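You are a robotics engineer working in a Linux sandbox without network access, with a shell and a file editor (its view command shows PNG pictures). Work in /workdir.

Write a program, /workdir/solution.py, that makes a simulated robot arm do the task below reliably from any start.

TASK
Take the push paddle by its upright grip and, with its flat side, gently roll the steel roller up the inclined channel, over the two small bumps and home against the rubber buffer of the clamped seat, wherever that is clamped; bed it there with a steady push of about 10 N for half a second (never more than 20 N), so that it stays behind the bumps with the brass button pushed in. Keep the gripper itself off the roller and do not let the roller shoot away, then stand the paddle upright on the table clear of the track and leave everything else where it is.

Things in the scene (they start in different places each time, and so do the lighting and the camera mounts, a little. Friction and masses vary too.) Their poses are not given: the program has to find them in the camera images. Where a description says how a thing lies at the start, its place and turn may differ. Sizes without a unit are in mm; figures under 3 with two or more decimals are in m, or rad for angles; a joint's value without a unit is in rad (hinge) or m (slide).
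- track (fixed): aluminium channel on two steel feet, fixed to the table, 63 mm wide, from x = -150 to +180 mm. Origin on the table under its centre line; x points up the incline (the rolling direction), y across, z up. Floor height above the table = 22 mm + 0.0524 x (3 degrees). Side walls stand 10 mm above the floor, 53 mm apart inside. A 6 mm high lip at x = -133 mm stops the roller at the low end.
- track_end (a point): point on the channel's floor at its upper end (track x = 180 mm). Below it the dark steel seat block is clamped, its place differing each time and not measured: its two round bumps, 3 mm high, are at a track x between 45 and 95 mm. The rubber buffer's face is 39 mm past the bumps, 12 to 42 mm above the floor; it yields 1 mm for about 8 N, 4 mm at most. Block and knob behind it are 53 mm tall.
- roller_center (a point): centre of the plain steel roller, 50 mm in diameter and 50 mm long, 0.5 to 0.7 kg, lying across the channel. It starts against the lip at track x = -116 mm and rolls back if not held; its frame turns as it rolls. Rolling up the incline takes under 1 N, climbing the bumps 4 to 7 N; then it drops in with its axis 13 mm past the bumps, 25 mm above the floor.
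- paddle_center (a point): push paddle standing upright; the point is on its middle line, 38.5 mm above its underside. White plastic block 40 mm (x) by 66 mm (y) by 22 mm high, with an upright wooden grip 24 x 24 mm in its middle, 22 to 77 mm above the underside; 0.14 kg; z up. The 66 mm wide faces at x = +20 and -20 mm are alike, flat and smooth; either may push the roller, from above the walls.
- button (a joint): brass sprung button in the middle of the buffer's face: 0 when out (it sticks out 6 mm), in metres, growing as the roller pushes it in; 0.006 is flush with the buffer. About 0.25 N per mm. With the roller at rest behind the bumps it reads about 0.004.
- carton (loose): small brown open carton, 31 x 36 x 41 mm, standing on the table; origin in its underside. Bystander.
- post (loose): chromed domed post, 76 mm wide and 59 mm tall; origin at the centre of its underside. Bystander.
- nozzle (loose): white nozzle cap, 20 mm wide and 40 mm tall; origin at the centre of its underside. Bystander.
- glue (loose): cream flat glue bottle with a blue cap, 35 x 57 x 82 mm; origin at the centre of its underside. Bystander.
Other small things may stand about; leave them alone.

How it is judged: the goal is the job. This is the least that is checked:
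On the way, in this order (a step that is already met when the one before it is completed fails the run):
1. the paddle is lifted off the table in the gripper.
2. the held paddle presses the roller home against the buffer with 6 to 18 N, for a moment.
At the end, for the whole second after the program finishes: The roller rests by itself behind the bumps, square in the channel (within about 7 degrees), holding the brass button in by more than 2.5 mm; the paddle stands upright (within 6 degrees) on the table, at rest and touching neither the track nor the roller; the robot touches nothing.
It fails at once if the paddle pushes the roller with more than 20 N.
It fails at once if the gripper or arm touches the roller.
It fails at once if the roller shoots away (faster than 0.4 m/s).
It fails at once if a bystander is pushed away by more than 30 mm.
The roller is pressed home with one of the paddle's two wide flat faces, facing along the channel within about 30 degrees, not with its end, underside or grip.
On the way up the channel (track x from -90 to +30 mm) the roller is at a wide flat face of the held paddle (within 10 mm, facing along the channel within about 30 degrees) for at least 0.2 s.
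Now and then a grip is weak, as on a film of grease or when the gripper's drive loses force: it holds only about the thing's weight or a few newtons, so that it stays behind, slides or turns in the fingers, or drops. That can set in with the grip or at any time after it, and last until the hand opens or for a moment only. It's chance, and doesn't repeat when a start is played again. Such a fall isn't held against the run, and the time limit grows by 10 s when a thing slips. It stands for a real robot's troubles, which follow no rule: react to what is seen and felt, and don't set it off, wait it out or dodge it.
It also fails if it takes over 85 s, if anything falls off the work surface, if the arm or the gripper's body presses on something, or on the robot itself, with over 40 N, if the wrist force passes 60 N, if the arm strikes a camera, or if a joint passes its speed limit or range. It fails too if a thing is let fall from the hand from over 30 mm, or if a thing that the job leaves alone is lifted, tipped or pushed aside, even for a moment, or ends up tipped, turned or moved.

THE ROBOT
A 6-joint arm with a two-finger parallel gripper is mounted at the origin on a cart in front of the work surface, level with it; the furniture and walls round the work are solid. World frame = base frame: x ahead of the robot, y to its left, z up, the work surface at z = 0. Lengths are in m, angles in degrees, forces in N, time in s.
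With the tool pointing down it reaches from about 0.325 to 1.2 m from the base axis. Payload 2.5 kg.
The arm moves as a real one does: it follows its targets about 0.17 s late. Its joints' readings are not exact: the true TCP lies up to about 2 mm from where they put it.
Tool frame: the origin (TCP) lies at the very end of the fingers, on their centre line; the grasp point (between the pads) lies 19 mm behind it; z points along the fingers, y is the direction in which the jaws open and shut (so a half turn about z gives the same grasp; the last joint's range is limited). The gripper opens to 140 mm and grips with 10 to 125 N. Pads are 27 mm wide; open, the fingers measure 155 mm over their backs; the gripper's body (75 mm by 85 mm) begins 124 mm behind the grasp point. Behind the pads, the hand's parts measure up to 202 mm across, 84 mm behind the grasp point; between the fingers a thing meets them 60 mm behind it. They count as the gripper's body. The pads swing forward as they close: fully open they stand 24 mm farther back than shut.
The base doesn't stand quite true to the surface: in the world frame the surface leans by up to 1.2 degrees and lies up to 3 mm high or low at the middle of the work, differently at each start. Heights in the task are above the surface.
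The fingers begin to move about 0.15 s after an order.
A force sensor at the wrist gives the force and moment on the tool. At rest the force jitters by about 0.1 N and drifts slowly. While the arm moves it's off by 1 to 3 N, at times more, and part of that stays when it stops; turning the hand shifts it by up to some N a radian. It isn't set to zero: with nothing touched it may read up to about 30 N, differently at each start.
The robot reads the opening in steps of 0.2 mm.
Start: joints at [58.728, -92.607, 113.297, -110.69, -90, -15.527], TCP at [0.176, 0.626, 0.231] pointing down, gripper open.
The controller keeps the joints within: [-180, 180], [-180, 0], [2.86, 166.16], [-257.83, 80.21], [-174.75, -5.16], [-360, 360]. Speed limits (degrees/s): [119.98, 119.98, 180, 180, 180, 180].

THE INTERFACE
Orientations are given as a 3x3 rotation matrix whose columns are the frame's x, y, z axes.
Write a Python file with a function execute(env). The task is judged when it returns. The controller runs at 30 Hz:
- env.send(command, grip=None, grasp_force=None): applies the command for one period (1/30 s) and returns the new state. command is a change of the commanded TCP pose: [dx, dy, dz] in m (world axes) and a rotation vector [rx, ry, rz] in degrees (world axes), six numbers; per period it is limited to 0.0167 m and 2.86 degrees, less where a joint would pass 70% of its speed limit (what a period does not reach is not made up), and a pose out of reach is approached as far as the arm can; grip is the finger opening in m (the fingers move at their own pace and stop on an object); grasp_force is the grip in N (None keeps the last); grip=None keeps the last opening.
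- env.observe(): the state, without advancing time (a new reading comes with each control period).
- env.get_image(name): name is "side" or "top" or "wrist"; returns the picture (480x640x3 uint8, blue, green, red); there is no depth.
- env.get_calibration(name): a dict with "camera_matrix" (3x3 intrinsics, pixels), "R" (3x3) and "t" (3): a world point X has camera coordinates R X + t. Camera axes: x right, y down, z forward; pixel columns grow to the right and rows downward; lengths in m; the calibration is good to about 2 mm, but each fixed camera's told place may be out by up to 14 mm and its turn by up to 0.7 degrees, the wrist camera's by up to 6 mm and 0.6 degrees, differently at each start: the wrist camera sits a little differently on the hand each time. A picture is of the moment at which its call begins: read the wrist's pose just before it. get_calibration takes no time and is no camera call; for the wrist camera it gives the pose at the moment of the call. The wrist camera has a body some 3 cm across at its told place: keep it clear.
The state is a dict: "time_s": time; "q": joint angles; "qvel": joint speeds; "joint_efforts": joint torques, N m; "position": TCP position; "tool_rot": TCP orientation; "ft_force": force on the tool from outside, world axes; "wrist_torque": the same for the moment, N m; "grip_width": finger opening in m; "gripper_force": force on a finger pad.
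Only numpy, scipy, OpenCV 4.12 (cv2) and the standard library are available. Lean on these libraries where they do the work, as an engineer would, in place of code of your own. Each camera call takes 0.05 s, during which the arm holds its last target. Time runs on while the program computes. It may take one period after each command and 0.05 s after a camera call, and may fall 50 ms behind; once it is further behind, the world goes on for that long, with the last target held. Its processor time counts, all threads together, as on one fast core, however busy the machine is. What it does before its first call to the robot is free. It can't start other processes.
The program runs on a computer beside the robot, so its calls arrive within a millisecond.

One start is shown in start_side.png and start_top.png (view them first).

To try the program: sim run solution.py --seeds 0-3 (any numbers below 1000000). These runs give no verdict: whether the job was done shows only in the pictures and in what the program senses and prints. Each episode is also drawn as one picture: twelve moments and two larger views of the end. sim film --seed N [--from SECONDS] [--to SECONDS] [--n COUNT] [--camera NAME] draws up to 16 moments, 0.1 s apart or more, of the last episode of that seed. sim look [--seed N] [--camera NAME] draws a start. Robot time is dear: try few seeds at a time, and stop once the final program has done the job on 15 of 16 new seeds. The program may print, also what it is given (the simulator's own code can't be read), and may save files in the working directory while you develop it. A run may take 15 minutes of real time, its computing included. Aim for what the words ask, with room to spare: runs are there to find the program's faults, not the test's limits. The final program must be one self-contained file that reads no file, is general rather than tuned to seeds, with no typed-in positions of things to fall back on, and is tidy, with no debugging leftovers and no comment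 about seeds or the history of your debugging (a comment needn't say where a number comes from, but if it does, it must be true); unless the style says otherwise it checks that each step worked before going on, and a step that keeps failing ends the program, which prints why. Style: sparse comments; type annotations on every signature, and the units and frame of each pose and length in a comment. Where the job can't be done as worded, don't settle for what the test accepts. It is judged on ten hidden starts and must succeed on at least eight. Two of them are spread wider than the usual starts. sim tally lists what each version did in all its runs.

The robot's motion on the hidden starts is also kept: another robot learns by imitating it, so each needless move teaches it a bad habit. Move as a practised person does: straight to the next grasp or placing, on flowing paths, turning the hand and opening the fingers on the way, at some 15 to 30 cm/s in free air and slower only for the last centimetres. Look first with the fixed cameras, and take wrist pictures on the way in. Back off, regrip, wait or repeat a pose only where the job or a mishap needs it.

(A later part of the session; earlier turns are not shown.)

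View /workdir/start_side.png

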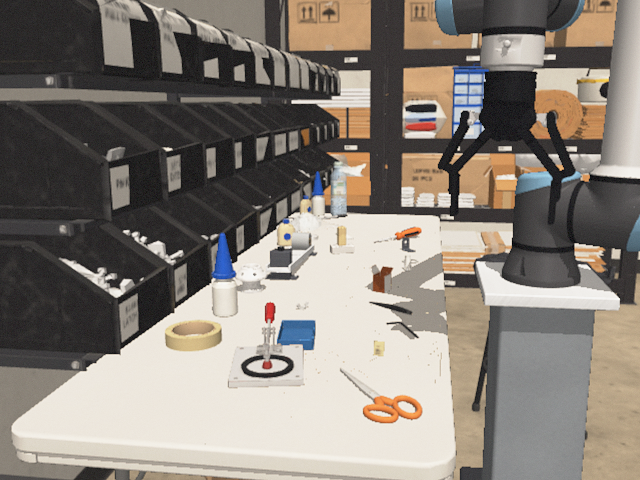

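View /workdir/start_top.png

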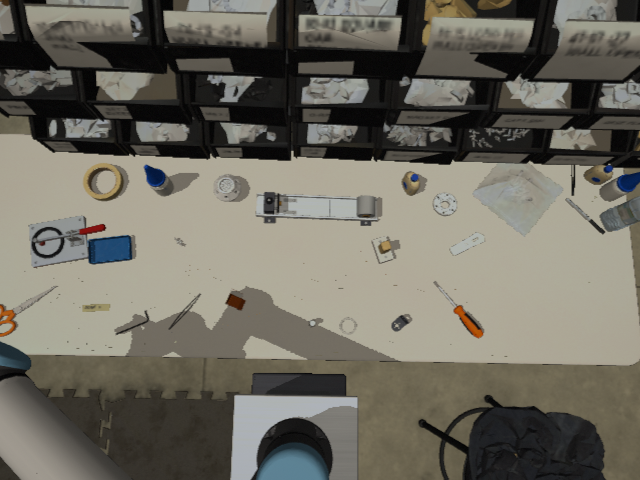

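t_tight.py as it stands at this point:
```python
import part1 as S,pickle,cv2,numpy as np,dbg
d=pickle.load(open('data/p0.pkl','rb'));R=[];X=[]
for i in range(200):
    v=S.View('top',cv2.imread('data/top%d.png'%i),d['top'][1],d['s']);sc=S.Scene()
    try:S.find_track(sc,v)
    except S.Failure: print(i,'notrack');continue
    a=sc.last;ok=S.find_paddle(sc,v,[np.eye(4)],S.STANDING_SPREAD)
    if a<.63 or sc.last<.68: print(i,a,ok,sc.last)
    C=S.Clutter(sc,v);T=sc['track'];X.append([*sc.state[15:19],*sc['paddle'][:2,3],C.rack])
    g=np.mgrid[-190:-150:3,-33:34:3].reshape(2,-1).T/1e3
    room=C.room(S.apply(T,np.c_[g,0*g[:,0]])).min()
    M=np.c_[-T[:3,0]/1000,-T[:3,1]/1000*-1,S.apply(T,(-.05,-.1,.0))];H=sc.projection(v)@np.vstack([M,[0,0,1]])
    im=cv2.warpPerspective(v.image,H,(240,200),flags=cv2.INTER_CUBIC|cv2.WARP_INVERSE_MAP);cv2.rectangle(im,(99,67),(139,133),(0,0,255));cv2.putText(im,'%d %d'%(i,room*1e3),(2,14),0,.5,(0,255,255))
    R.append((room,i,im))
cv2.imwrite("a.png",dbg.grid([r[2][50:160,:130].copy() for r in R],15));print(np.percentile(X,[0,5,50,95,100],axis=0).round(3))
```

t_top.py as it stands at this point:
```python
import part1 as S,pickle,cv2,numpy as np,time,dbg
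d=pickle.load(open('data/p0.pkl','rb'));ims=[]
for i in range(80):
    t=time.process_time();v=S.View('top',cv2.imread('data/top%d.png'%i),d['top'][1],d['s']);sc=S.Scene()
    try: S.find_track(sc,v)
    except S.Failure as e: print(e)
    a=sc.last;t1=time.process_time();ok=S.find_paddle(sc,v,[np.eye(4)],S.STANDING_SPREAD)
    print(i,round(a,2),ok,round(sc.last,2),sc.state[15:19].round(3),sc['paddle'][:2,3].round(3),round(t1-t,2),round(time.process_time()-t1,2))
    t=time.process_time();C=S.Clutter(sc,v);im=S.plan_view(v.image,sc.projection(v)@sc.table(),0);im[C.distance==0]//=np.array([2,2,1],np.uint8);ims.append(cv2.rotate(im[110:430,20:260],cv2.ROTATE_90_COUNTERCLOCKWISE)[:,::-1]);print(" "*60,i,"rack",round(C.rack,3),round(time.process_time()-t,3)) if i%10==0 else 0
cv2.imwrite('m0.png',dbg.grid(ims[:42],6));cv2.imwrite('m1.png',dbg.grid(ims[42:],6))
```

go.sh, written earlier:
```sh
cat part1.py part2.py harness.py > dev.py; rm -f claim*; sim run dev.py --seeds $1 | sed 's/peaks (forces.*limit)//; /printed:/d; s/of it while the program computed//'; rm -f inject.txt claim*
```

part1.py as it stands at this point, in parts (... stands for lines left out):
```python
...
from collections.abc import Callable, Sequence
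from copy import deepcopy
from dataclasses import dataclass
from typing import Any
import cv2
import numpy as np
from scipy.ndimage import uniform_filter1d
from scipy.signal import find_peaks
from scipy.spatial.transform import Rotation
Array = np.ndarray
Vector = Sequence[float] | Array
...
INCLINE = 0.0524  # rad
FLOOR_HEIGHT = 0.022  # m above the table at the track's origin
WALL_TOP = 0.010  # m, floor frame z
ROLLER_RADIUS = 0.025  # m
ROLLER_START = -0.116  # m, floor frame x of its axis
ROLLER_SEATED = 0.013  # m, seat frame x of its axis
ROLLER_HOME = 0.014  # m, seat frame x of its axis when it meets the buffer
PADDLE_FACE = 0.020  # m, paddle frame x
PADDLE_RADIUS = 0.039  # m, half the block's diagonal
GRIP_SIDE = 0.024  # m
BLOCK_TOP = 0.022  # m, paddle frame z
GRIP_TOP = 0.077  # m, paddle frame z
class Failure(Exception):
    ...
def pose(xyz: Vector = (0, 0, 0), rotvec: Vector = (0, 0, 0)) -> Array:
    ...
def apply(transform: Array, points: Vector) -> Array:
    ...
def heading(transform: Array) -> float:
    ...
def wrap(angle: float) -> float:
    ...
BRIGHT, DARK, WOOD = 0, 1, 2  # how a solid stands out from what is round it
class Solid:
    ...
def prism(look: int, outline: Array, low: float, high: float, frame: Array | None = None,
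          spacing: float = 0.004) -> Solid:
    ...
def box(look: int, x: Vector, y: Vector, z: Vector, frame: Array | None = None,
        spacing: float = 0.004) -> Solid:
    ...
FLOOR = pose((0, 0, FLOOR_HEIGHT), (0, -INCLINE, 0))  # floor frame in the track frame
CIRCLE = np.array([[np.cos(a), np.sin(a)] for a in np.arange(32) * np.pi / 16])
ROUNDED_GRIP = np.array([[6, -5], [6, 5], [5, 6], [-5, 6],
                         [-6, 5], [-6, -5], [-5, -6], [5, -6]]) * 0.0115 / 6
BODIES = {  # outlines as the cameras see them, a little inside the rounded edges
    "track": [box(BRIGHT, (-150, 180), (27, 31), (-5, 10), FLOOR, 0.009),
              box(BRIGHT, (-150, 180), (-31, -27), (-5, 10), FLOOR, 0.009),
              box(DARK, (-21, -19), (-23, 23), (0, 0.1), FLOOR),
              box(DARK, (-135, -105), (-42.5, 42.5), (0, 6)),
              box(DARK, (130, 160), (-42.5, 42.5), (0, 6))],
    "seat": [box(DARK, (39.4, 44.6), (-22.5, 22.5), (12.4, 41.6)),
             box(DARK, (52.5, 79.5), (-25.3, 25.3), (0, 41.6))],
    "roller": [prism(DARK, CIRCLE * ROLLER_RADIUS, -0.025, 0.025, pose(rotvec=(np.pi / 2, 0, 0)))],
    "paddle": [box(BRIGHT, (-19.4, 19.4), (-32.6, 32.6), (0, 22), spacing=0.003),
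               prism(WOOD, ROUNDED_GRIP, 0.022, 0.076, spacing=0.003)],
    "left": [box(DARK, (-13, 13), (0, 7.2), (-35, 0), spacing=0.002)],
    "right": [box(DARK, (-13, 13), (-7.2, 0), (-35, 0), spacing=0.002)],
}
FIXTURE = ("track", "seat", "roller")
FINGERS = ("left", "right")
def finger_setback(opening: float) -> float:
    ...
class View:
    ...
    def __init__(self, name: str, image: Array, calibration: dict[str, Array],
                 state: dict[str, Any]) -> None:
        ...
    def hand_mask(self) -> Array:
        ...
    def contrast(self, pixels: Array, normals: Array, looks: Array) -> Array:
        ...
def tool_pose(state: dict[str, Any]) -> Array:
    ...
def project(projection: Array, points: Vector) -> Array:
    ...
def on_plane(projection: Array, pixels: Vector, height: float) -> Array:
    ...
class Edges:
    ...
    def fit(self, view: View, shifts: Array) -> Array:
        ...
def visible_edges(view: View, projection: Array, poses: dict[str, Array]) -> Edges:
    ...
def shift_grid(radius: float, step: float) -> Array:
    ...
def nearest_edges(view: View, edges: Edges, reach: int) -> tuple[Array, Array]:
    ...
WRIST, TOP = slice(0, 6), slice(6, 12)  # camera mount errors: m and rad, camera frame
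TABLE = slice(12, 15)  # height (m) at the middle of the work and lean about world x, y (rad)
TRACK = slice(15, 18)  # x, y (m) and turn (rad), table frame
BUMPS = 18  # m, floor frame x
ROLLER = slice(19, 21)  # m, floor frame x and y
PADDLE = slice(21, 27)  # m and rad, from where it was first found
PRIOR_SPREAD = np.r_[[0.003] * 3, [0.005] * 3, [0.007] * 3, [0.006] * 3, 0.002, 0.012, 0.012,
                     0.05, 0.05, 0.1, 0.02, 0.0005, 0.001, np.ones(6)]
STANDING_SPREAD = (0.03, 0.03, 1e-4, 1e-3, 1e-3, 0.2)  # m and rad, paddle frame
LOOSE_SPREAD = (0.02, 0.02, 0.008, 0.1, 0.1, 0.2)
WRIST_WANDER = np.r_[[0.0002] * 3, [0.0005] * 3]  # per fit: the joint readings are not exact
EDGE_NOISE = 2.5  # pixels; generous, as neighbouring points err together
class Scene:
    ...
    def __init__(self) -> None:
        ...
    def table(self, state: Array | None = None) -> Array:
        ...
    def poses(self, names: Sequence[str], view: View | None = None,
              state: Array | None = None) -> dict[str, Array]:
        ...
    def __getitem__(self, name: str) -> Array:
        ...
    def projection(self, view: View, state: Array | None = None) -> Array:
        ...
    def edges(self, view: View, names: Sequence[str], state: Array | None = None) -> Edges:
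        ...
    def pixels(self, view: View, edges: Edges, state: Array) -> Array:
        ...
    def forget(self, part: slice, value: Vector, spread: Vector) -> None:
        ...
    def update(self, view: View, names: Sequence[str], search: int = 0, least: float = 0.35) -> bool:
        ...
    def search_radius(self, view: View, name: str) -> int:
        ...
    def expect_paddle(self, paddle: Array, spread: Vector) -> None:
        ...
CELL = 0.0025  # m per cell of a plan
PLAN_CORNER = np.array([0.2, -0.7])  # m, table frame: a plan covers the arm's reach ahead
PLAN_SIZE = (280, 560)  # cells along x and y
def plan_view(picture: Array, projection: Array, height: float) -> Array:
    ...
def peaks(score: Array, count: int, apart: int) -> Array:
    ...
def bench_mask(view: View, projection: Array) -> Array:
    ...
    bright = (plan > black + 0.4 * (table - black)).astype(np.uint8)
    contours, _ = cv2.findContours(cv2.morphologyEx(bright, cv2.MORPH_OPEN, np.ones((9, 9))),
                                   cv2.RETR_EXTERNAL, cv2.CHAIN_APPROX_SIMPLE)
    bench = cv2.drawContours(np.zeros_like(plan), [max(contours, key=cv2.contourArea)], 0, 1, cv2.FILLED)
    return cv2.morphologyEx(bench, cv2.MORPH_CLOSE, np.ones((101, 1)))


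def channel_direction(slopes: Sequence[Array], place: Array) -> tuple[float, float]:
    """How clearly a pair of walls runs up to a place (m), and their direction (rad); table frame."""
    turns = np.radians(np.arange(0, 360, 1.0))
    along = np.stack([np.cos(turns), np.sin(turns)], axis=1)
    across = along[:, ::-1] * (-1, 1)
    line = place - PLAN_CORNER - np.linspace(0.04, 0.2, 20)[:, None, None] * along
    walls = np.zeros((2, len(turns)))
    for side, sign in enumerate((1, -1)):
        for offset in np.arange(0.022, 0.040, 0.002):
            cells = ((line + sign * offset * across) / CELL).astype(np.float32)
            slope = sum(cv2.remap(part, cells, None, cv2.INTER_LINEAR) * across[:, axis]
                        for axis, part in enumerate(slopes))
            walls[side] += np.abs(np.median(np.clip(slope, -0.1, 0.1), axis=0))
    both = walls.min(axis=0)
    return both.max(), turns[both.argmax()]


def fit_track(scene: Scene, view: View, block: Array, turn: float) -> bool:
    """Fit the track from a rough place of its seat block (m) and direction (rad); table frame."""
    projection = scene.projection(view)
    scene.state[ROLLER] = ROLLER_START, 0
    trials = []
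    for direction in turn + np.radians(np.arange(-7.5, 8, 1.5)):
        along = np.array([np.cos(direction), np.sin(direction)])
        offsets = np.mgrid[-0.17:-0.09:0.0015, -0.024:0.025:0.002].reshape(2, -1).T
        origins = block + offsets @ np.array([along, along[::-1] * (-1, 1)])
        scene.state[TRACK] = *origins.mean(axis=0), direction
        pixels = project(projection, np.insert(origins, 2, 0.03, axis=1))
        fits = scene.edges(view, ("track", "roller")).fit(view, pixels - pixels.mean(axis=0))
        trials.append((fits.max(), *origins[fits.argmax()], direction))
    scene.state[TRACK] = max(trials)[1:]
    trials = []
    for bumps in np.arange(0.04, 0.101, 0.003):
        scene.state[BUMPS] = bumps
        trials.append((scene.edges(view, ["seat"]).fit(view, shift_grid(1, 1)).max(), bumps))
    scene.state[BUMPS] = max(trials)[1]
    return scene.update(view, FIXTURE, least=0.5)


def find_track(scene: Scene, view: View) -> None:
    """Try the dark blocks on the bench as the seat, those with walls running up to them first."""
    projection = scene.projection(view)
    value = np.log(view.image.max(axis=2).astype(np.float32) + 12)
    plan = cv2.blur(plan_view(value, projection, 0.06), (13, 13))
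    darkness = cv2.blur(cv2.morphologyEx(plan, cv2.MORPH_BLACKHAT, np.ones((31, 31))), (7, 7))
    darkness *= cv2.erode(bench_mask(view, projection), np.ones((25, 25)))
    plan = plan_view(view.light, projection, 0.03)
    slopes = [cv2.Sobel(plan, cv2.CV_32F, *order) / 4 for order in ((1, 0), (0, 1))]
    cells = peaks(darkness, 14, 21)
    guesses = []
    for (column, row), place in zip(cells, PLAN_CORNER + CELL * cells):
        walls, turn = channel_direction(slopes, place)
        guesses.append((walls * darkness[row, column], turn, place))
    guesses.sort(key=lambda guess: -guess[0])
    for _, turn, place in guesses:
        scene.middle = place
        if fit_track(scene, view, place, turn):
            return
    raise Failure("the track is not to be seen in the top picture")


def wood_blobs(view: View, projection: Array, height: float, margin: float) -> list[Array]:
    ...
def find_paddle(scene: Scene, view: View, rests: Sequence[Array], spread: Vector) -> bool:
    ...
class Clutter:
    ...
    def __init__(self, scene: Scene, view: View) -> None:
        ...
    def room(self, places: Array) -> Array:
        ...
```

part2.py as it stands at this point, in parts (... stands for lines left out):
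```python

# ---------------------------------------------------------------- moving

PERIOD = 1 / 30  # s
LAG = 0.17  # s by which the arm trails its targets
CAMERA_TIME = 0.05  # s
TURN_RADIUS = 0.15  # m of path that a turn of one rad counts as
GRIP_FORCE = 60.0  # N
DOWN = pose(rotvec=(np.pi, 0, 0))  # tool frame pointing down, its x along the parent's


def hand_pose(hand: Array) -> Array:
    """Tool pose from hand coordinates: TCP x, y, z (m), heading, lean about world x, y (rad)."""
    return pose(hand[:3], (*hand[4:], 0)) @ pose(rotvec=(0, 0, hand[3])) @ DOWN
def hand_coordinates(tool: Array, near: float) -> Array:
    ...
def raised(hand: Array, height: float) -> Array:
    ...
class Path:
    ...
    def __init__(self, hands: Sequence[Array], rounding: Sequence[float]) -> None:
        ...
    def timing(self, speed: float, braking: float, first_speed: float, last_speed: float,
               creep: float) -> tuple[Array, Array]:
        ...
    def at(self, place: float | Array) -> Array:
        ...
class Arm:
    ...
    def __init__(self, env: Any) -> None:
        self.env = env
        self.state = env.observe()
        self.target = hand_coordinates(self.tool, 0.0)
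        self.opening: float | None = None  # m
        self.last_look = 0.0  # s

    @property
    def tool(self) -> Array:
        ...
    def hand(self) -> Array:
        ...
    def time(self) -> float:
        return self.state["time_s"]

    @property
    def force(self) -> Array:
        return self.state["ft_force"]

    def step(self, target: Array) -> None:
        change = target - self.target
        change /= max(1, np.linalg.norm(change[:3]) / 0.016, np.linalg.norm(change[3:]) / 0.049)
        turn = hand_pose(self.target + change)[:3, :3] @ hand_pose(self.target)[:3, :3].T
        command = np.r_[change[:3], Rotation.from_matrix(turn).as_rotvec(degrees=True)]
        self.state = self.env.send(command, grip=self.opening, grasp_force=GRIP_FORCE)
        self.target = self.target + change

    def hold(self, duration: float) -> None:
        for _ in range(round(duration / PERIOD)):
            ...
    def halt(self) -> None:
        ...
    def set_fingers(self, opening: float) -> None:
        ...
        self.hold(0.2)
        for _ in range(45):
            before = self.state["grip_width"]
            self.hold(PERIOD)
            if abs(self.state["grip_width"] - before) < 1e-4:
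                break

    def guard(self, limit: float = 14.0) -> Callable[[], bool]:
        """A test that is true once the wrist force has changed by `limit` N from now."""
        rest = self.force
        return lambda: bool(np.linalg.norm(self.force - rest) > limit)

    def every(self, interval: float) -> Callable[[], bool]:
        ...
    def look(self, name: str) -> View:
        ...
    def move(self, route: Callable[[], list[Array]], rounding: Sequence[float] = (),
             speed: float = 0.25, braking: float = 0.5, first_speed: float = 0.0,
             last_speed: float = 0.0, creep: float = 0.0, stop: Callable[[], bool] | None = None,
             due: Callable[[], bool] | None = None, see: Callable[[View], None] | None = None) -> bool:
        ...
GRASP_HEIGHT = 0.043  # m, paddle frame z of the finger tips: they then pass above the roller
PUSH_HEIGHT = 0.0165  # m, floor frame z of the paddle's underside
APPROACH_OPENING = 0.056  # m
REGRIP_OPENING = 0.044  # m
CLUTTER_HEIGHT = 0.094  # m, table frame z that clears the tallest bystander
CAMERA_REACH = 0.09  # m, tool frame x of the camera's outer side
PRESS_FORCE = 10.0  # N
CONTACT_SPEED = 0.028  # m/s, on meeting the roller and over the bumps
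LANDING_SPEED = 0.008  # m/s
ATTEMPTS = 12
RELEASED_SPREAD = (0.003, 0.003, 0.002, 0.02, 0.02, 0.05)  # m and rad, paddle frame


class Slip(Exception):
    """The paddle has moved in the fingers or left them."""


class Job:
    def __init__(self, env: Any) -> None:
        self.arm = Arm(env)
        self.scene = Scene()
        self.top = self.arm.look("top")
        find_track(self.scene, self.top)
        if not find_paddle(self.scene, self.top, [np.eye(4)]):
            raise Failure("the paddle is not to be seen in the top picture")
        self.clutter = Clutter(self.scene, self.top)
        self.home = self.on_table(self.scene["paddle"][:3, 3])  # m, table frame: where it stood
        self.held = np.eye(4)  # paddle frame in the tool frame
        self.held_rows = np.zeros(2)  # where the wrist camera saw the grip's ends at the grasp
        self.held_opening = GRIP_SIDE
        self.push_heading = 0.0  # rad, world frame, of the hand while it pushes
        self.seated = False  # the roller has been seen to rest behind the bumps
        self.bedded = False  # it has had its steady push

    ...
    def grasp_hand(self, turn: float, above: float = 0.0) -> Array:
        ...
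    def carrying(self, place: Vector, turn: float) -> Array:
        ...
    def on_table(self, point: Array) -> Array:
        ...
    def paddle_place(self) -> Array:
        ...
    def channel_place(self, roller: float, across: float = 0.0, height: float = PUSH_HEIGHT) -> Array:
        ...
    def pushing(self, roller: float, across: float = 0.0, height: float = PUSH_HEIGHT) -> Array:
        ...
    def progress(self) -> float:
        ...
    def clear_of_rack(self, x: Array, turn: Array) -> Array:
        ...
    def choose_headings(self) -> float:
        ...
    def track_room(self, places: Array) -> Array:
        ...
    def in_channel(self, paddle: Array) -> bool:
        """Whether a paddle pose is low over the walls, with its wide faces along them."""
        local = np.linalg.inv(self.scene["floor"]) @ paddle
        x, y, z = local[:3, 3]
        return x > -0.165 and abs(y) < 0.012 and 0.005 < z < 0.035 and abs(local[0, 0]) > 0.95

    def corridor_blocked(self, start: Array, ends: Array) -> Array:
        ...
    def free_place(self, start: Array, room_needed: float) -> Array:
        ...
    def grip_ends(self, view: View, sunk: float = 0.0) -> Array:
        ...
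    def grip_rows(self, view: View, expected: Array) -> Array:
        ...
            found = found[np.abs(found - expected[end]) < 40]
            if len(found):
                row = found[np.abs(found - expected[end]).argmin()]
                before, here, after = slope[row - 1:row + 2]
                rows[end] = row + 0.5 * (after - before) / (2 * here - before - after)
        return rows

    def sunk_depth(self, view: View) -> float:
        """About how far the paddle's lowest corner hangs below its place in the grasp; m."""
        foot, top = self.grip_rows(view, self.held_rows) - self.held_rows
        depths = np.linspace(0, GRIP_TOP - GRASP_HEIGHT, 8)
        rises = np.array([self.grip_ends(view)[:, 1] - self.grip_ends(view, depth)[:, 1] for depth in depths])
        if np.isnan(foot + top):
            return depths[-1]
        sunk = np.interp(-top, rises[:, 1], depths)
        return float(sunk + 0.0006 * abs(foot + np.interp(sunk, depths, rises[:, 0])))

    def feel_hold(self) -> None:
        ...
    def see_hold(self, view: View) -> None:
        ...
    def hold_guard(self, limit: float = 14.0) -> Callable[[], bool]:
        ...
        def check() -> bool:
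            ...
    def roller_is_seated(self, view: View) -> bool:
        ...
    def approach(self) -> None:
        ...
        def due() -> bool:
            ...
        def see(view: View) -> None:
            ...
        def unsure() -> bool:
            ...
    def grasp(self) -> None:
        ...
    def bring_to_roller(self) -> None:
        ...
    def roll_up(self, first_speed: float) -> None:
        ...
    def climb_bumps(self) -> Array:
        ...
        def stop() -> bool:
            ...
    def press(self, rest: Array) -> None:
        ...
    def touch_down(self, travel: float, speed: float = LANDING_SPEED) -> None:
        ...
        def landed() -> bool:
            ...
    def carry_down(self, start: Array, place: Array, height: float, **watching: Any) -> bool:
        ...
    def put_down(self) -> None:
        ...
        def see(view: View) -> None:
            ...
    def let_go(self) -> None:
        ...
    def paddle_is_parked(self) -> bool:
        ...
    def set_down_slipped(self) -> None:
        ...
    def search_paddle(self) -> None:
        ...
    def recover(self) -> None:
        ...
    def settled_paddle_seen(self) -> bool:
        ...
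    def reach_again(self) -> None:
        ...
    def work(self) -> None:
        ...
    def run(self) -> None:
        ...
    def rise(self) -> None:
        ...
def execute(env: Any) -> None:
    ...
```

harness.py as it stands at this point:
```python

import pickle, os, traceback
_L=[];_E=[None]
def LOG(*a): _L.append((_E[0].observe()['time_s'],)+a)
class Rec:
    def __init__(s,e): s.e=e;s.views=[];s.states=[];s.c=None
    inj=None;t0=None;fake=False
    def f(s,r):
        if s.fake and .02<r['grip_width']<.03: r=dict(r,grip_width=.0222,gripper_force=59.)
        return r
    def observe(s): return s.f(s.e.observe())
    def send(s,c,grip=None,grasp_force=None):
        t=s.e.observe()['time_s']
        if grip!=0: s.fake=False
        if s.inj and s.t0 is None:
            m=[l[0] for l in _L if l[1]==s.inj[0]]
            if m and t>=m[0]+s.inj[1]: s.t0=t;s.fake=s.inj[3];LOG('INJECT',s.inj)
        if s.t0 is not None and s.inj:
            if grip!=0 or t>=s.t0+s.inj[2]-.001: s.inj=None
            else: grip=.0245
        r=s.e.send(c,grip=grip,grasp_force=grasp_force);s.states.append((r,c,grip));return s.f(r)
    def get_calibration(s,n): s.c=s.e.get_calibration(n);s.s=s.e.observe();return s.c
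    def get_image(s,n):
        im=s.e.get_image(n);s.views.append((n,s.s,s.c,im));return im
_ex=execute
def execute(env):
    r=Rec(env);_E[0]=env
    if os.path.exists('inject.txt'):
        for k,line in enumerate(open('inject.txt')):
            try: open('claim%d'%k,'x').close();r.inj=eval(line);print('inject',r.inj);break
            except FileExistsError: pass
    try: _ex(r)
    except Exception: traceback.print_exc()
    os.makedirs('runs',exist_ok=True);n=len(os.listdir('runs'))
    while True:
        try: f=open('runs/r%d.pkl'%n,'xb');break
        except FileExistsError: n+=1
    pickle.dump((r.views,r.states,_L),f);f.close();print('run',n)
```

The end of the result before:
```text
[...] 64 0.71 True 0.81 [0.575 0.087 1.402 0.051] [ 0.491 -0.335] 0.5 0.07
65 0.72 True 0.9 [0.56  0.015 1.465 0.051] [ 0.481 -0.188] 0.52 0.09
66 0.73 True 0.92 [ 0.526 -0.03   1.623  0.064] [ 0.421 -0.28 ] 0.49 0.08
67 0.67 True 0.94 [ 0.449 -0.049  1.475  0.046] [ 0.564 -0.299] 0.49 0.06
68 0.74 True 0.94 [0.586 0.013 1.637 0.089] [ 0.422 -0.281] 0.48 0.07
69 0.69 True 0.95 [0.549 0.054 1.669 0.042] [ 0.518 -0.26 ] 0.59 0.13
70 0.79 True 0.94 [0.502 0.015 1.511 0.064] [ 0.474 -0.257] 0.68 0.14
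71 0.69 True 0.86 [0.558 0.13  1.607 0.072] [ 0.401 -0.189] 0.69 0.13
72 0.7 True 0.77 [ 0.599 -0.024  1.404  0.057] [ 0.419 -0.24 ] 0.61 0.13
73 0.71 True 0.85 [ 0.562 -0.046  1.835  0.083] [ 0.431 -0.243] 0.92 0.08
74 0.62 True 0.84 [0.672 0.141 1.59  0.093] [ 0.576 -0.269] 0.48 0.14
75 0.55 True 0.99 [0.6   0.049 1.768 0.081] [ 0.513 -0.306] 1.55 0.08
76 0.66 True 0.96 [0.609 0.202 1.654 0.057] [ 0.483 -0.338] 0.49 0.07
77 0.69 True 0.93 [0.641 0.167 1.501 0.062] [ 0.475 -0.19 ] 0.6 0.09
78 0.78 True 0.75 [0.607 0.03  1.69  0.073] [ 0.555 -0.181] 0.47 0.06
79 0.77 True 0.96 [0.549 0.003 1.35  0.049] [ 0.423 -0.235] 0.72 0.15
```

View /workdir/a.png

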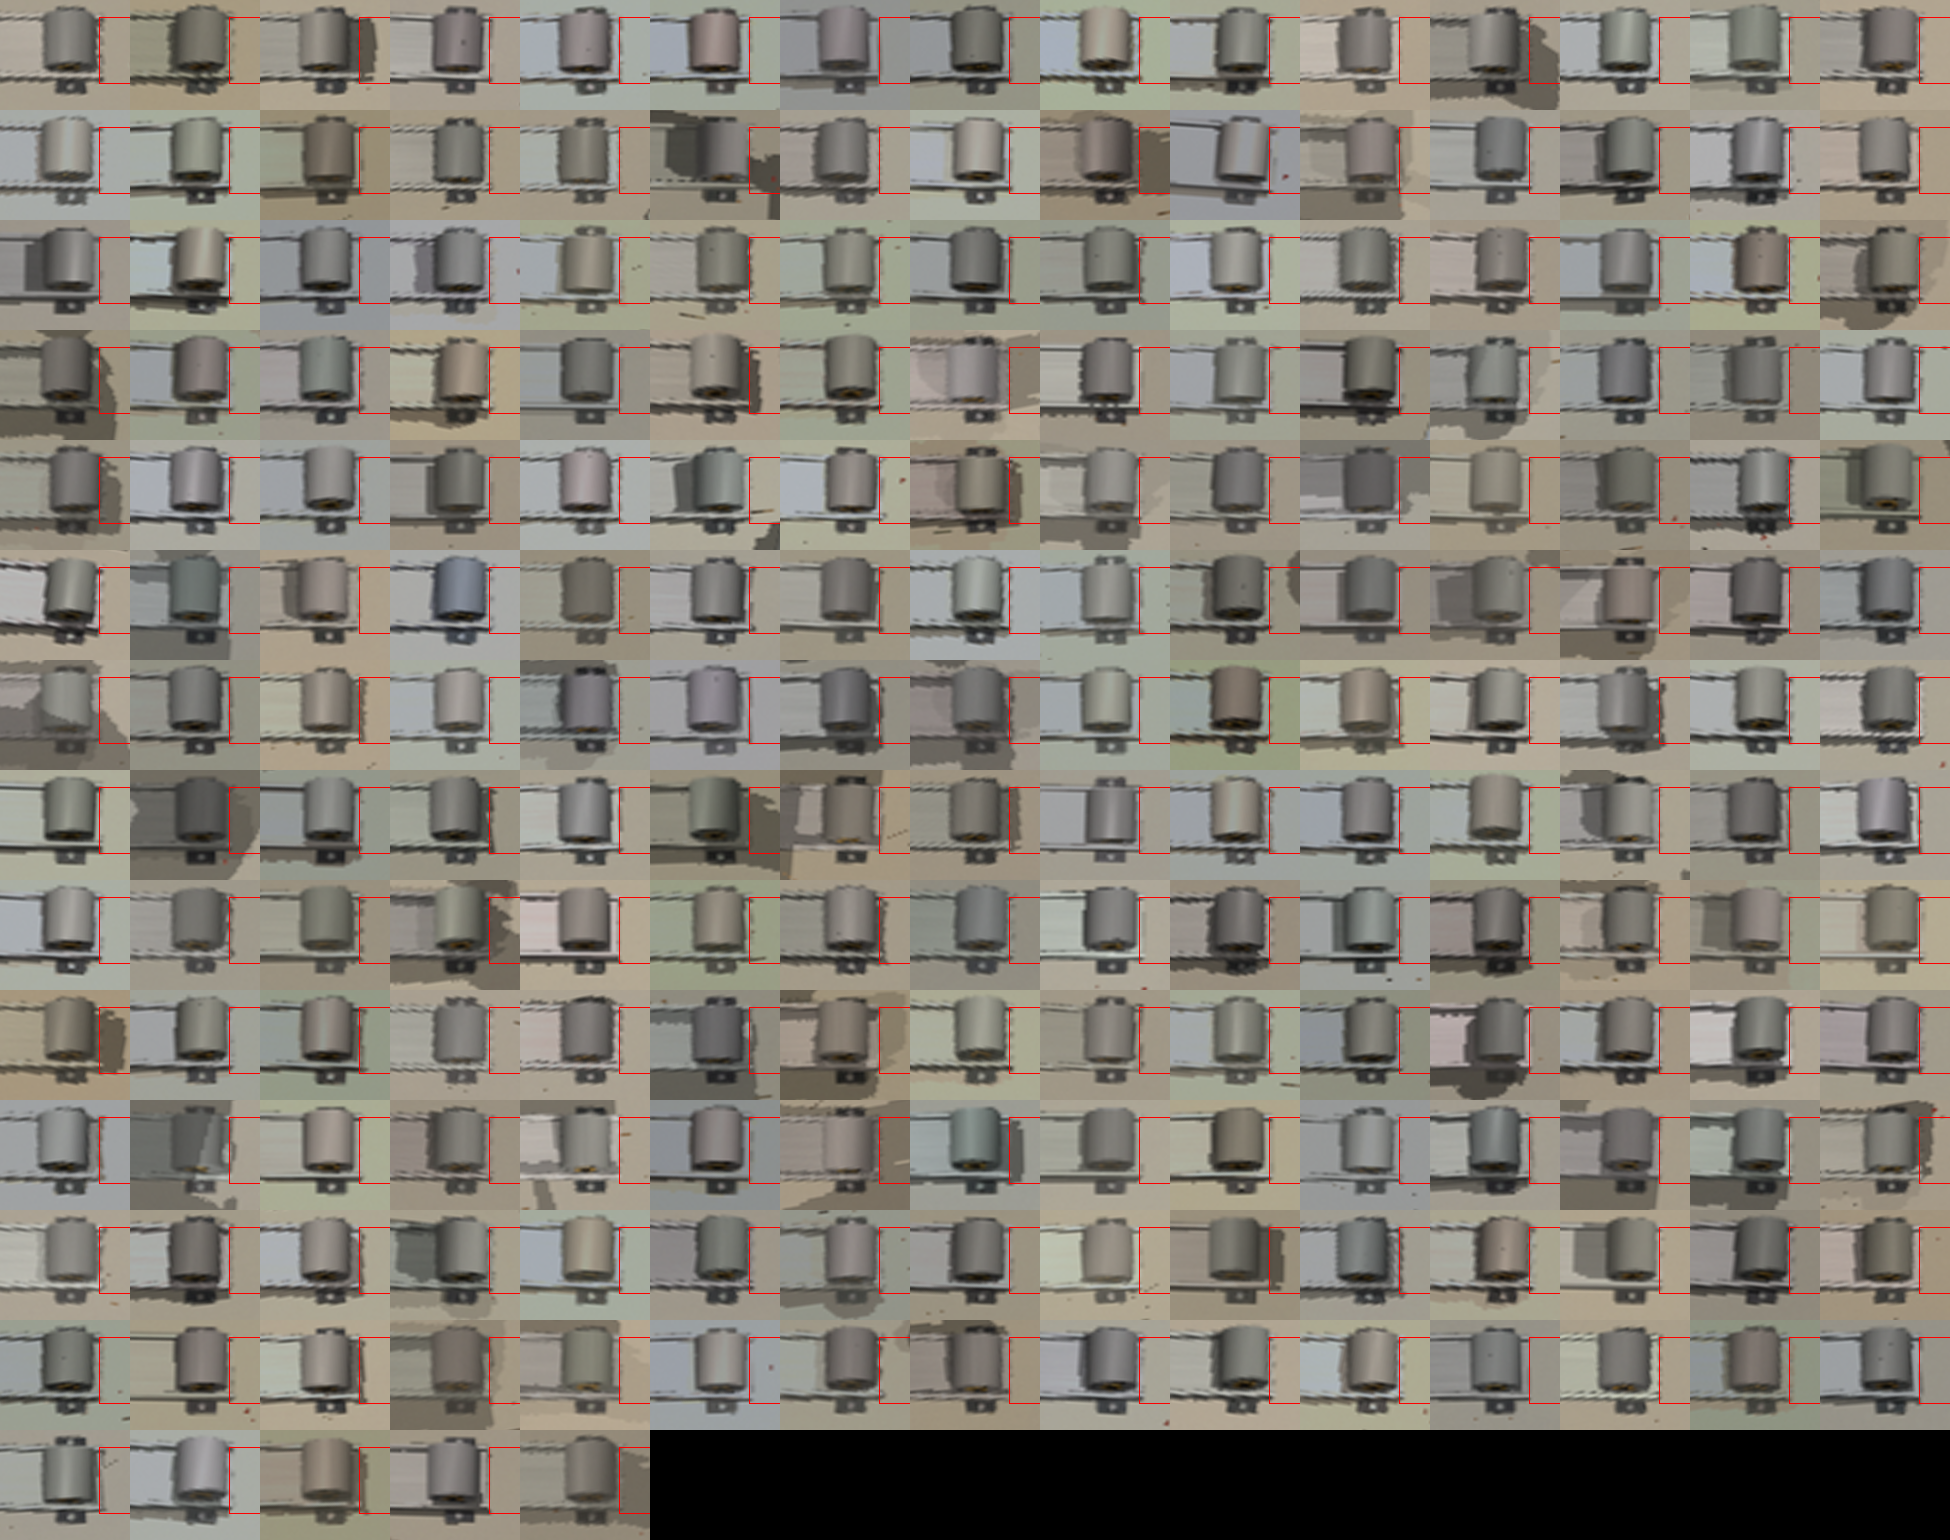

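```bash
cd /workdir; python3 - <<'E'
s=open('part1.py').read()
a=s.index("def channel_direction");b=s.index("def fit_track")
s=s[:a]+'''def walls_near(slopes: Sequence[Array], place: Array) -> tuple[float, float, Array]:
    """The pair of walls that best runs up to about a place (m, table frame).

    Returns how clear they are, their direction (rad) and the place moved on to their centre line.
    """
    turns = np.radians(np.arange(0, 360, 1.5))
    along = np.stack([np.cos(turns), np.sin(turns)], axis=1)
    across = along[:, ::-1] * (-1, 1)
    offsets = np.arange(-27, 28) * CELL
    lines = place - PLAN_CORNER + offsets[:, None, None] * across
    cells = (lines - np.linspace(0.04, 0.2, 9)[:, None, None, None] * along) / CELL
    cells = cells.reshape(-1, len(turns), 2).astype(np.float32)
    slope = sum(cv2.remap(part, cells, None, cv2.INTER_LINEAR) * across[:, axis]
                for axis, part in enumerate(slopes))
    ridges = np.abs(np.median(np.clip(slope, -0.1, 0.1).reshape(9, len(offsets), -1), axis=0))
    ridges = uniform_filter1d(ridges, 5, axis=0)
    half = round(0.03 / CELL)
    both = np.minimum(ridges[:-2 * half], ridges[2 * half:])
    offset, turn = np.unravel_index(both.argmax(), both.shape)
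    return both.max(), turns[turn], place + offsets[offset + half] * across[turn]


'''+s[b:]
s=s.replace("np.arange(-7.5, 8, 1.5)","np.arange(-3, 3.1, 1.0)").replace("-0.024:0.025:0.002","-0.014:0.015:0.002")
s=s.replace('''        walls, turn = channel_direction(slopes, place)
        guesses.append((walls * darkness[row, column], turn, place))''','''        walls, turn, place = walls_near(slopes, place)
        guesses.append((walls * darkness[row, column] ** 2, turn, place))''').replace("scene.update(view, FIXTURE, least=0.5)","scene.update(view, FIXTURE, least=0.53)")
open('part1.py','w').write(s)

s=open('part2.py').read()
s=s.replace("GRIP_FORCE = 60.0","GRIP_FORCE = 32.0")
s=s.replace("        self.last_look = 0.0  # s\n","        self.last_look = 0.0  # s\n        self.rest = self.force.copy()  # N, world frame: what the sensor reads with nothing touched\n",1)
s=s.replace("        self.target = self.target + change\n","""        self.target = self.target + change
        if np.linalg.norm(self.force - self.rest) < 5:
            self.rest += 0.02 * (self.force - self.rest)
""")
a=s.index("    def guard(");b=s.index("    def every")
s=s[:a]+'''    def struck(self) -> bool:
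        return bool(np.linalg.norm(self.force - self.rest) > 12)

    def relieve(self) -> None:
        """Give way to whatever the hand still presses on."""
        for _ in range(30):
            load = self.force - self.rest
            if np.linalg.norm(load) < 6:
                return
            self.step(self.target + np.r_[0.0003 * load / np.linalg.norm(load), 0, 0, 0])

'''+s[b:]
s=s.replace("find_paddle(self.scene, self.top, [np.eye(4)])","find_paddle(self.scene, self.top, [np.eye(4)], STANDING_SPREAD)")
s=s.replace("        self.held_opening = GRIP_SIDE\n","        self.held_opening = GRIP_SIDE  # m\n        self.sag = 0.0  # m by which a crooked grasp may leave the paddle hanging lower than `held`\n")
a=s.index("    def sunk_depth")
s=s[:a]+'''    def hanging_depth(self, view: View, square: Array) -> float:
        """About how far (m) the paddle hangs below `held`; `square` are the grip's rows for none."""
        foot, top = self.grip_rows(view, square) - square
        depths = np.linspace(0, GRIP_TOP - GRASP_HEIGHT, 8)
        if np.isnan(foot + top):
            return depths[-1]
        rises = np.array([(self.grip_ends(view) - self.grip_ends(view, depth))[:, 1] for depth in depths])
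        sunk = np.interp(-top, rises[:, 1], depths)
        swung = 0.0006 * abs(foot + np.interp(sunk, depths, rises[:, 0]))
        return float(sunk + swung)

    def feel_hold(self) -> None:
        state = self.arm.state
        if abs(state["grip_width"] - self.held_opening) > 0.002 or state["gripper_force"] < 0.5 * GRIP_FORCE:
            raise Slip("the grip gave way")

    def see_hold(self, view: View) -> None:
        foot, top = self.grip_rows(view, self.held_rows) - self.held_rows
        LOG("change", foot, top)
        if not abs(foot) < 2.0 or top < -2.5:
            raise Slip("the paddle slid in the fingers")

    def feel_way(self) -> bool:
        """Stop test for moves with the paddle; it raises Slip rather than returning true."""
        self.feel_hold()
        if self.arm.struck():
            raise Slip("the paddle met something")
        return False

    def roller_is_seated(self, view: View, nearest: float) -> bool:
        """Whether it shows in its seat rather than farther down, as far as floor frame x = nearest."""
        state = self.scene.state.copy()
        seated = state[BUMPS] + ROLLER_SEATED
        state[ROLLER] = seated, 0
        edges = self.scene.edges(view, ["roller"], state)
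        if len(edges.looks) < 20:
            return False
        places = np.arange(nearest, seated + 0.004, 0.001)
        fits = []
        for place in places:
            state[ROLLER] = place, 0
            edges.pixels = self.scene.pixels(view, edges, state)
            fits.append(edges.fit(view, shift_grid(1, 1)).max())
        LOG("seated", max(fits), (places[np.argmax(fits)] - seated) * 1e3, np.array(fits[::3]) * 100)
        return max(fits) > 0.3 and places[np.argmax(fits)] > seated - 0.006

    # Steps

    def approach(self) -> None:
        """Pass over the track, sharpening the estimate on the way, and come down round the grip."""
        arm, scene = self.arm, self.scene
        turn = self.choose_headings()
        middle = scene["track"][:2, 3] + (0, 0.05)
        middle *= np.clip(np.linalg.norm(middle), 0.45, 0.58) / np.linalg.norm(middle)
        share = np.linalg.norm(middle - arm.target[:2])
        share /= share + np.linalg.norm(middle - scene["paddle"][:2, 3])
        over = np.r_[middle, 0.18, arm.target[3] + 1.15 * share * (turn - arm.target[3]), 0, 0]
        sightings = {FINGERS: 0, FIXTURE: 0, ("paddle",): 0}

        def due() -> bool:
            here = arm.hand
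            if not any(sightings.values()) and np.linalg.norm(here[:2] - middle) > 0.15:
                return False
            overdue = not sightings[("paddle",)] and np.linalg.norm(here[:2] - scene["paddle"][:2, 3]) < 0.05
            return here[2] > 0.07 and arm.since_look > (0.1 if overdue else 0.36)

        def see(view: View) -> None:
            for names in sightings:
                if names != FINGERS or arm.opening is None:
                    sightings[names] += scene.update(view, names, scene.search_radius(view, names[0]))
                    LOG("update", names[0], scene.last, scene.state * 1e3)
            if sightings[FINGERS]:
                arm.opening = APPROACH_OPENING

        def unsure() -> bool:
            return arm.struck() or (arm.hand[2] < 0.1 and not all(sightings.values()))

        arrived = arm.move(lambda: [over, self.grasp_hand(turn, 0.085), self.grasp_hand(turn)], (0.3, 0.05),
                           speed=0.28, braking=0.28, stop=unsure, due=due, see=see)
        if not arrived:
            arm.halt()
        if not sightings[FIXTURE]:
            raise Failure("the wrist camera did not find the track")
        self.home = self.on_table(scene["paddle"][:3, 3])
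        self.clutter = Clutter(scene, self.top)
        if not arrived:
            raise Slip("the way down to the paddle was not sure")

    def grasp(self) -> None:
        arm = self.arm
        arm.hold(0.1)
        arm.set_fingers(0.0)
        self.held_opening = arm.state["grip_width"]
        standing = np.linalg.inv(arm.tool) @ self.scene["paddle"]
        turn = np.sign(standing[1, 0]) * np.pi / 2
        self.held = pose((standing[0, 3], 0, standing[2, 3]), (0, 0, turn)) @ DOWN
        view = arm.look("wrist")
        square = self.grip_ends(view)[:, 1]
        rows = self.grip_rows(view, square)
        self.held_rows = np.array([rows[0], rows[1] if rows[1] < square[1] + 12 else square[1]])
        self.sag = self.hanging_depth(view, square)
        LOG("held", standing[:3, 3] * 1e3, rows - square, self.sag * 1e3, arm.state["gripper_force"], self.held_opening * 1e3)
        if abs(self.held_opening - GRIP_SIDE) > 0.004 or np.isnan(rows[0]):
            raise Slip("the fingers did not close flat on the grip")
        if self.sag < CROOKED:
            self.sag = 0.0

    def entry_offset(self, roller: float) -> float:
        """Sideways offset (m, floor frame) that keeps the paddle's back off clutter behind the track."""
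        offsets = np.arange(-0.014, 0.0141, 0.002)
        backs = [[self.channel_place(roller - PADDLE_FACE, offset + y) for y in np.linspace(-0.033, 0.033, 12)]
                 for offset in offsets]
        room = np.minimum(self.clutter.room(np.array(backs)).min(axis=1), 0.006)
        return float(offsets[np.argmax(room - 0.2 * np.abs(offsets))])

    def bring_to_roller(self) -> None:
        """Lift the paddle and bring its face up to the roller from behind, low if the way is clear."""
        arm = self.arm
        start, turn = self.paddle_place(), arm.target[3]
        roller = self.scene.state[BUMPS] - 0.025 if self.seated else ROLLER_START
        gap, across = 0.038, 0.0
        entry = self.channel_place(roller - gap)
        height = entry[2] + 0.006
        if self.track_room(np.linspace(start, entry, 30)).min() < PADDLE_RADIUS + 0.002:
            gap, height = 0.012, 0.078
        if self.seated or self.corridor_blocked(start, entry):
            gap, height = 0.005, CLUTTER_HEIGHT
            across = self.entry_offset(roller - gap)
        LOG("carry", gap, height, across)
        behind = self.pushing(roller - gap, across)
        route = [self.carrying((*start[:2], height), turn), raised(behind, height - entry[2])]
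        rounding = [0.02, 0.02]
        if height > 0.06:
            route.append(raised(behind, 0.002))
            rounding = [0.018, 0.018, 0.005]
        route.append(self.pushing(roller + 0.003, across))
        arm.move(lambda: route, rounding, speed=0.22, braking=0.35, last_speed=CONTACT_SPEED, creep=0.007,
                 stop=self.feel_way, due=lambda: arm.since_look > 0.3, see=self.see_hold)

    def roll_up(self, first_speed: float) -> None:
        """Roll it up to the bumps, braking less than gravity would so that it stays on the paddle."""
        arm = self.arm
        end = self.scene.state[BUMPS] - 0.018
        route = [self.pushing(min(self.progress() + 0.025, end - 0.001)), self.pushing(end)]
        arm.move(lambda: route, [0.01], speed=0.11, braking=0.16, first_speed=first_speed,
                 last_speed=CONTACT_SPEED, stop=self.feel_way,
                 due=lambda: arm.since_look > 0.9 and self.progress() > end - 0.02, see=self.see_hold)

    def climb_bumps(self) -> Array:
        """Ease it over; returns the wrist force (N, world frame) felt once it has run ahead."""
        arm = self.arm
        home = self.scene.state[BUMPS] + ROLLER_HOME
        end = self.pushing(home - 0.004)
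        unloaded = []

        def stop() -> bool:
            if self.progress() > home - 0.011:
                unloaded.append(arm.force)
            return self.feel_way()

        arm.move(lambda: [end], speed=CONTACT_SPEED, braking=0.08, first_speed=CONTACT_SPEED,
                 last_speed=0.005, stop=stop)
        if not unloaded:
            raise Slip("the paddle did not get past the bumps")
        return np.median(unloaded, axis=0)

    def press(self, unloaded: Array) -> None:
        """Creep on until the buffer is felt, then keep the push steady."""
        arm = self.arm
        along = self.scene["floor"][:3, 0]
        steady, began = 0.0, arm.time
        while steady < 0.55:
            push = float((unloaded - arm.force) @ along)
            beyond = self.progress() - self.scene.state[BUMPS] - ROLLER_HOME
            LOG("press", push, beyond * 1e3)
            self.feel_hold()
            if beyond > 0.008 or arm.time > began + 6:
                raise Slip("the push on the buffer did not build up")
            steady = steady + PERIOD if abs(push - PRESS_FORCE) < 1.0 else 0.0
            speed = np.clip(0.0006 * (PRESS_FORCE - push), -0.01, 0.005)
            arm.step(arm.target + np.r_[along * speed * PERIOD, 0, 0, 0])
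        self.bedded = True

    def ease_off(self) -> None:
        """Draw back and up a little, and see that the roller stays and the paddle has come along."""
        arm = self.arm
        back = self.scene.state[BUMPS] + ROLLER_HOME - 0.02
        end = self.pushing(back, height=PUSH_HEIGHT + 0.005)
        arm.move(lambda: [end], speed=0.08, braking=0.3, stop=lambda: self.feel_hold() is not None)
        view = arm.look("wrist")
        self.seated = self.bedded = self.roller_is_seated(view, back)
        if not self.seated:
            raise Slip("the roller did not stay in its seat")
        self.see_hold(view)

    def touch_down(self, travel: float, speed: float) -> None:
        """Lower the paddle at `speed` (m/s) until it is felt to stand, by at most `travel` m."""
        arm = self.arm
        end = raised(arm.target, -travel)
        forces = []

        def landed() -> bool:
            forces.append(arm.force[2])
            return arm.struck() or (len(forces) > 4 and forces[-1] - np.median(forces[:10]) > 3.0)

        touched = not arm.move(lambda: [end], speed=speed, first_speed=speed, last_speed=speed, stop=landed)
        LOG("touch", touched, self.on_table((self.arm.tool @ self.held)[:3, 3]) * 1e3)
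        arm.halt()

    def put_down(self) -> None:
        """Stand the paddle at the handiest clear place on the table."""
        arm = self.arm
        start, turn = self.paddle_place(), arm.target[3]
        place = self.free_place(start, 0.015)
        if self.corridor_blocked(start, place):
            height = CLUTTER_HEIGHT
        elif self.in_channel(arm.tool @ self.held):
            height = self.channel_place(self.progress(), height=PUSH_HEIGHT + 0.005)[2]
        else:
            height = 0.08 if self.track_room(start) < 0.005 else start[2] + 0.02
        height = max(height + self.sag, start[2])
        LOG("place", place * 1e3, height)
        route = [self.carrying((*place[:2], z), turn) for z in (height, 0.004 + 1.5 * self.sag)]
        rounding = [0.022]
        if height > start[2] + 0.003:
            route, rounding = [self.carrying((*start[:2], height), turn)] + route, [0.008] + rounding
        arm.move(lambda: route, rounding, speed=0.2, braking=0.3, last_speed=LANDING_SPEED, creep=0.001,
                 stop=self.feel_way, due=lambda: arm.since_look > 0.25, see=self.see_hold)
        self.touch_down(0.011 + 1.5 * self.sag, LANDING_SPEED)

    def let_go(self) -> None:
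        """Open, rise clear and see how the paddle stands."""
        arm = self.arm
        self.scene.expect_paddle(arm.tool @ self.held, RELEASED_SPREAD)
        arm.set_fingers(APPROACH_OPENING)
        self.rise()
        if not self.scene.update(arm.look("wrist"), ["paddle"], search=10, least=0.5):
            self.search_paddle()
        LOG("final", self.scene.last, self.scene.state[PADDLE] * 1e3)

    def rise(self) -> None:
        """Lift the open fingers clear of the grip."""
        if self.arm.target[2] < 0.1:
            above = raised(self.arm.target, 0.07)
            self.arm.move(lambda: [above], speed=0.2)
            self.arm.hold(LAG)

    def paddle_is_parked(self) -> bool:
        paddle = np.linalg.inv(self.scene.table()) @ self.scene["paddle"]
        outline = apply(paddle, BODIES["paddle"][0].points)
        return paddle[2, 2] > 0.995 and abs(paddle[2, 3]) < 0.008 and self.track_room(outline).min() > 0.008

    # Mishaps

    def set_down_slipped(self) -> None:
        """Stand a paddle that is still between the pads on the walls or the table, and let go of it."""
        arm, scene = self.arm, self.scene
        on_walls = self.in_channel(arm.tool @ self.held) and self.progress() > ROLLER_START - 0.003
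        safe = scene.state[BUMPS] - 0.024
        if on_walls and self.progress() > safe + 0.004:
            back = arm.target + self.pushing(safe) - self.pushing(self.progress())
            arm.move(lambda: [back], speed=0.05, braking=0.2, stop=arm.struck)
            arm.hold(LAG)
        view = arm.look("wrist")
        depth = self.hanging_depth(view, self.held_rows) + self.sag
        LOG("slipped", depth * 1e3, self.paddle_place() * 1e3, arm.state["gripper_force"], arm.state["grip_width"])
        if on_walls:
            self.seated = self.seated or self.roller_is_seated(view, self.progress())
            roller = max(self.progress(), -0.075)
            above = self.paddle_place()[2] - self.channel_place(self.progress(), height=WALL_TOP)[2]
            route = [self.pushing(roller, height=WALL_TOP + above)]
            arm.move(lambda: route, speed=0.06, braking=0.16, stop=arm.struck)
        else:
            start = place = self.paddle_place()
            outline = self.on_table(apply(arm.tool @ self.held, BODIES["paddle"][0].points))
            moved = np.linalg.norm(start[:2] - self.home[:2]) > 0.015
            if self.track_room(outline).min() < 0.002 or (moved and self.clutter.room(outline).min() < 0.003):
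                place = self.free_place(start, 0.003)
            above = min(start[2], depth + 0.008)
            route = [self.carrying((*place[:2], z), arm.target[3]) for z in (start[2], above)]
            self.held_rows = self.grip_rows(view, self.held_rows)
            try:
                arm.move(lambda: route, [0.006], speed=0.06, braking=0.2, stop=arm.struck,
                         due=lambda: arm.since_look > 0.2, see=self.see_hold)
            except Slip:
                arm.halt()
            above = self.paddle_place()[2]
        arm.relieve()
        if arm.state["grip_width"] > 0.012:
            self.touch_down(max(above, 0) + 0.001, 0.015)
        scene.expect_paddle(arm.tool @ self.held, RELEASED_SPREAD)
        arm.set_fingers(REGRIP_OPENING)

    def paddle_stands_in_fingers(self) -> bool:
        """Fit the paddle just let go of, standing on the walls or the table."""
        scene = self.scene
        paddle = scene["paddle"]
        support = scene["floor"] @ pose((0, 0, WALL_TOP)) if self.in_channel(paddle) else scene.table()
        local = np.linalg.inv(support) @ paddle
        scene.expect_paddle(support @ pose((*local[:2, 3], 0), (0, 0, heading(local))), STANDING_SPREAD)
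        ok = scene.update(self.arm.look("wrist"), ["paddle"], search=20, least=0.6)
        LOG("settled", ok, scene.last, scene.state[PADDLE] * 1e3)
        return ok

    def search_paddle(self) -> None:
        """Rise and look for a paddle that has left the hand; it may lean on the track."""
        arm, scene = self.arm, self.scene
        leaning = [pose((0, 0, lift), turn) for lift, turn in (
            (0.027, (0.15, 0, 0)), (0.011, (0.35, 0, 0)), (0.018, (0.6, 0, 0)), (0.012, (0, 0.6, 0)))]
        arm.opening = 0.11
        for height in (0.15, 0.26):
            above = np.r_[arm.target[:2], max(height, arm.target[2]), arm.target[3], 0, 0]
            arm.move(lambda: [above])
            arm.hold(LAG + 0.1)
            view = arm.look("wrist")
            found = find_paddle(scene, view, [np.eye(4)], STANDING_SPREAD)
            LOG("search", found, scene.last, scene["paddle"][:3, 2:].T.ravel() * 1e3)
            if not found or self.track_room(self.on_table(scene["paddle"][:3, 3])) < PADDLE_RADIUS + 0.015:
                rests = [np.eye(4), pose((0, 0, FLOOR_HEIGHT + WALL_TOP))] + leaning
                found = find_paddle(scene, view, rests, LOOSE_SPREAD)
                LOG("search", found, scene.last, scene["paddle"][:3, 2:].T.ravel() * 1e3)
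            if found:
                return
        raise Failure("the paddle is not to be found standing")

    def recover(self) -> None:
        """Get the paddle standing free of the fingers, and find out where."""
        arm = self.arm
        arm.halt()
        arm.hold(0.25)
        arm.relieve()
        if arm.opening == 0 and arm.state["grip_width"] > 0.012:
            self.set_down_slipped()
            if self.paddle_stands_in_fingers():
                return
        self.search_paddle()

    def reach_again(self) -> None:
        """Put the open fingers round the grip, wherever the paddle now stands."""
        arm, scene = self.arm, self.scene
        turn = arm.target[3]
        if arm.opening == REGRIP_OPENING:
            grasp = self.grasp_hand(turn)
            if self.in_channel(scene["paddle"]):
                along = scene["floor"][:3, 0]
                grasp[:3] -= along * ((grasp - arm.target)[:3] @ along)  # the rear finger stops the roller
            arrived = arm.move(lambda: [grasp], speed=0.04, stop=arm.struck)
        else:
            arm.opening = APPROACH_OPENING
            if not self.clear_of_rack(scene["paddle"][0, 3], self.grasp_hand(turn)[3]):
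                turn = self.grasp_hand(turn)[3] + np.pi
            arrived = arm.move(
                lambda: [self.grasp_hand(turn, 0.07), self.grasp_hand(turn)], [0.025], speed=0.15, braking=0.12,
                stop=arm.struck, due=lambda: arm.since_look > 0.3 and arm.hand[2] > scene["paddle"][2, 3] + 0.08,
                see=lambda view: scene.update(view, ["paddle"], search=8, least=0.5))
        if not arrived:
            raise Slip("the hand met something on the way to the paddle")

    def walk_back(self) -> None:
        """Let an unseated roller down to the lip behind the paddle, so that it does not run."""
        arm = self.arm
        height = PUSH_HEIGHT + self.sag
        route = [self.pushing(roller, height=height) for roller in (self.progress(), ROLLER_START - 0.006)]
        arm.move(lambda: route, [0.002], speed=0.1, braking=0.15, stop=self.feel_way)

    def work(self) -> None:
        """Do what is left of the job, starting with the open fingers round the grip."""
        self.grasp()
        rolling = self.in_channel(self.arm.tool @ self.held)
        if self.sag:
            print("The paddle is held crooked; standing it on the table.")
            if rolling and not self.seated:
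                self.walk_back()
        elif not self.bedded:
            if not rolling:
                self.bring_to_roller()
            self.roll_up(0.0 if rolling else CONTACT_SPEED)
            self.press(self.climb_bumps())
            self.ease_off()
        self.put_down()
        self.let_go()

    def run(self) -> None:
        reach = self.approach
        for _ in range(ATTEMPTS):
            try:
                reach()
                self.work()
            except Slip as slip:
                print(f"At {self.arm.time:.1f} s {slip}; taking hold afresh.")
                self.recover()
            if self.bedded and self.paddle_is_parked():
                self.rise()
                return
            reach = self.reach_again
        raise Failure(f"the job was not done in {ATTEMPTS} attempts")


def execute(env: Any) -> None:
    try:
        Job(env).run()
    except Failure as failure:
        print(f"Gave up: {failure}.")
'''
a=s.index("    def every");b=s.index("    def look(")
s=s[:a]+s[b:]
s=s.replace('''    def step(self''','''    @property
    def since_look(self) -> float:
        return self.time - self.last_look

    def step(self''',1)
s=s.replace("ATTEMPTS = 12\n","CROOKED = 0.0075  # m of apparent sag beyond which a grasp is not fit for pushing\nATTEMPTS = 12\n")
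s=s.replace("and abs(y) < 0.012","and abs(y) < 0.018")
open('part2.py','w').write(s)
s=open('harness.py').read()
s=s.replace("    except Exception: traceback.print_exc()","    except BaseException: traceback.print_exc()")
s=s.replace("else: grip=.0245","else: grip=.0245 if s.e.observe()['grip_width']>.02 else 0")
open('harness.py','w').write(s)
E
python3 t_tight.py;OMP_NUM_THREADS=1 python3 t_top.py | awk '$(NF-1)>0.45 && !/rack/'
cat > inject.txt <<'E'
('held',1.3,0.5,True)
('place',0.0,0.6,True)
('place',0.25,0.5,True)
('place',0.4,0.5,True)
E
bash go.sh 17-20
```

```text
74 0.6220060586929321 True 0.844795823097229
[[ 0.43  -0.127  1.245  0.041  0.336 -0.348  0.762]
 [ 0.475 -0.061  1.366  0.045  0.385 -0.329  0.779]
 [ 0.586  0.056  1.552  0.065  0.486 -0.25   0.8  ]
 [ 0.648  0.17   1.752  0.09   0.595 -0.164  0.818]
 [ 0.681  0.22   1.835  0.093  0.643 -0.118  0.825]]
70 0.79 True 0.94 [0.502 0.015 1.511 0.064] [ 0.474 -0.256] 0.52 0.11
seed 17: ran (21.7 s, 0.78 s )
  : {'wrist_N': 15.72, 'joint_speed': 0.51}
    inject ('held', 1.3, 0.5, True)
    At 7.4 s the paddle slid in the fingers; taking hold afresh.
    run 16
seed 18: ran (25.84 s, 1.69 s )
  : {'wrist_N': 10.65, 'joint_speed': 0.52}
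    inject ('place', 0.0, 0.6, True)
    At 13.9 s the paddle slid in the fingers; taking hold afresh.
    run 18
seed 19: ran (20.83 s, 0.7 s )
  : {'wrist_N': 10.97, 'joint_speed': 0.42}
    inject ('place', 0.25, 0.5, True)
    At 13.6 s the paddle slid in the fingers; taking hold afresh.
    run 17
seed 20: ran (16.7 s, 0.77 s )
  : {'wrist_N': 10.83, 'joint_speed': 0.29}
    inject ('place', 0.4, 0.5, True)
    At 14.0 s the paddle slid in the fingers; taking hold afresh.
    run 15
seed 17 drawn, picture: /workdir/pics/film_23_17.png
seed 18 drawn, picture: /workdir/pics/film_23_18.png
seed 19 drawn, picture: /workdir/pics/film_23_19.png
seed 20 drawn, picture: /workdir/pics/film_23_20.png
4 run
```

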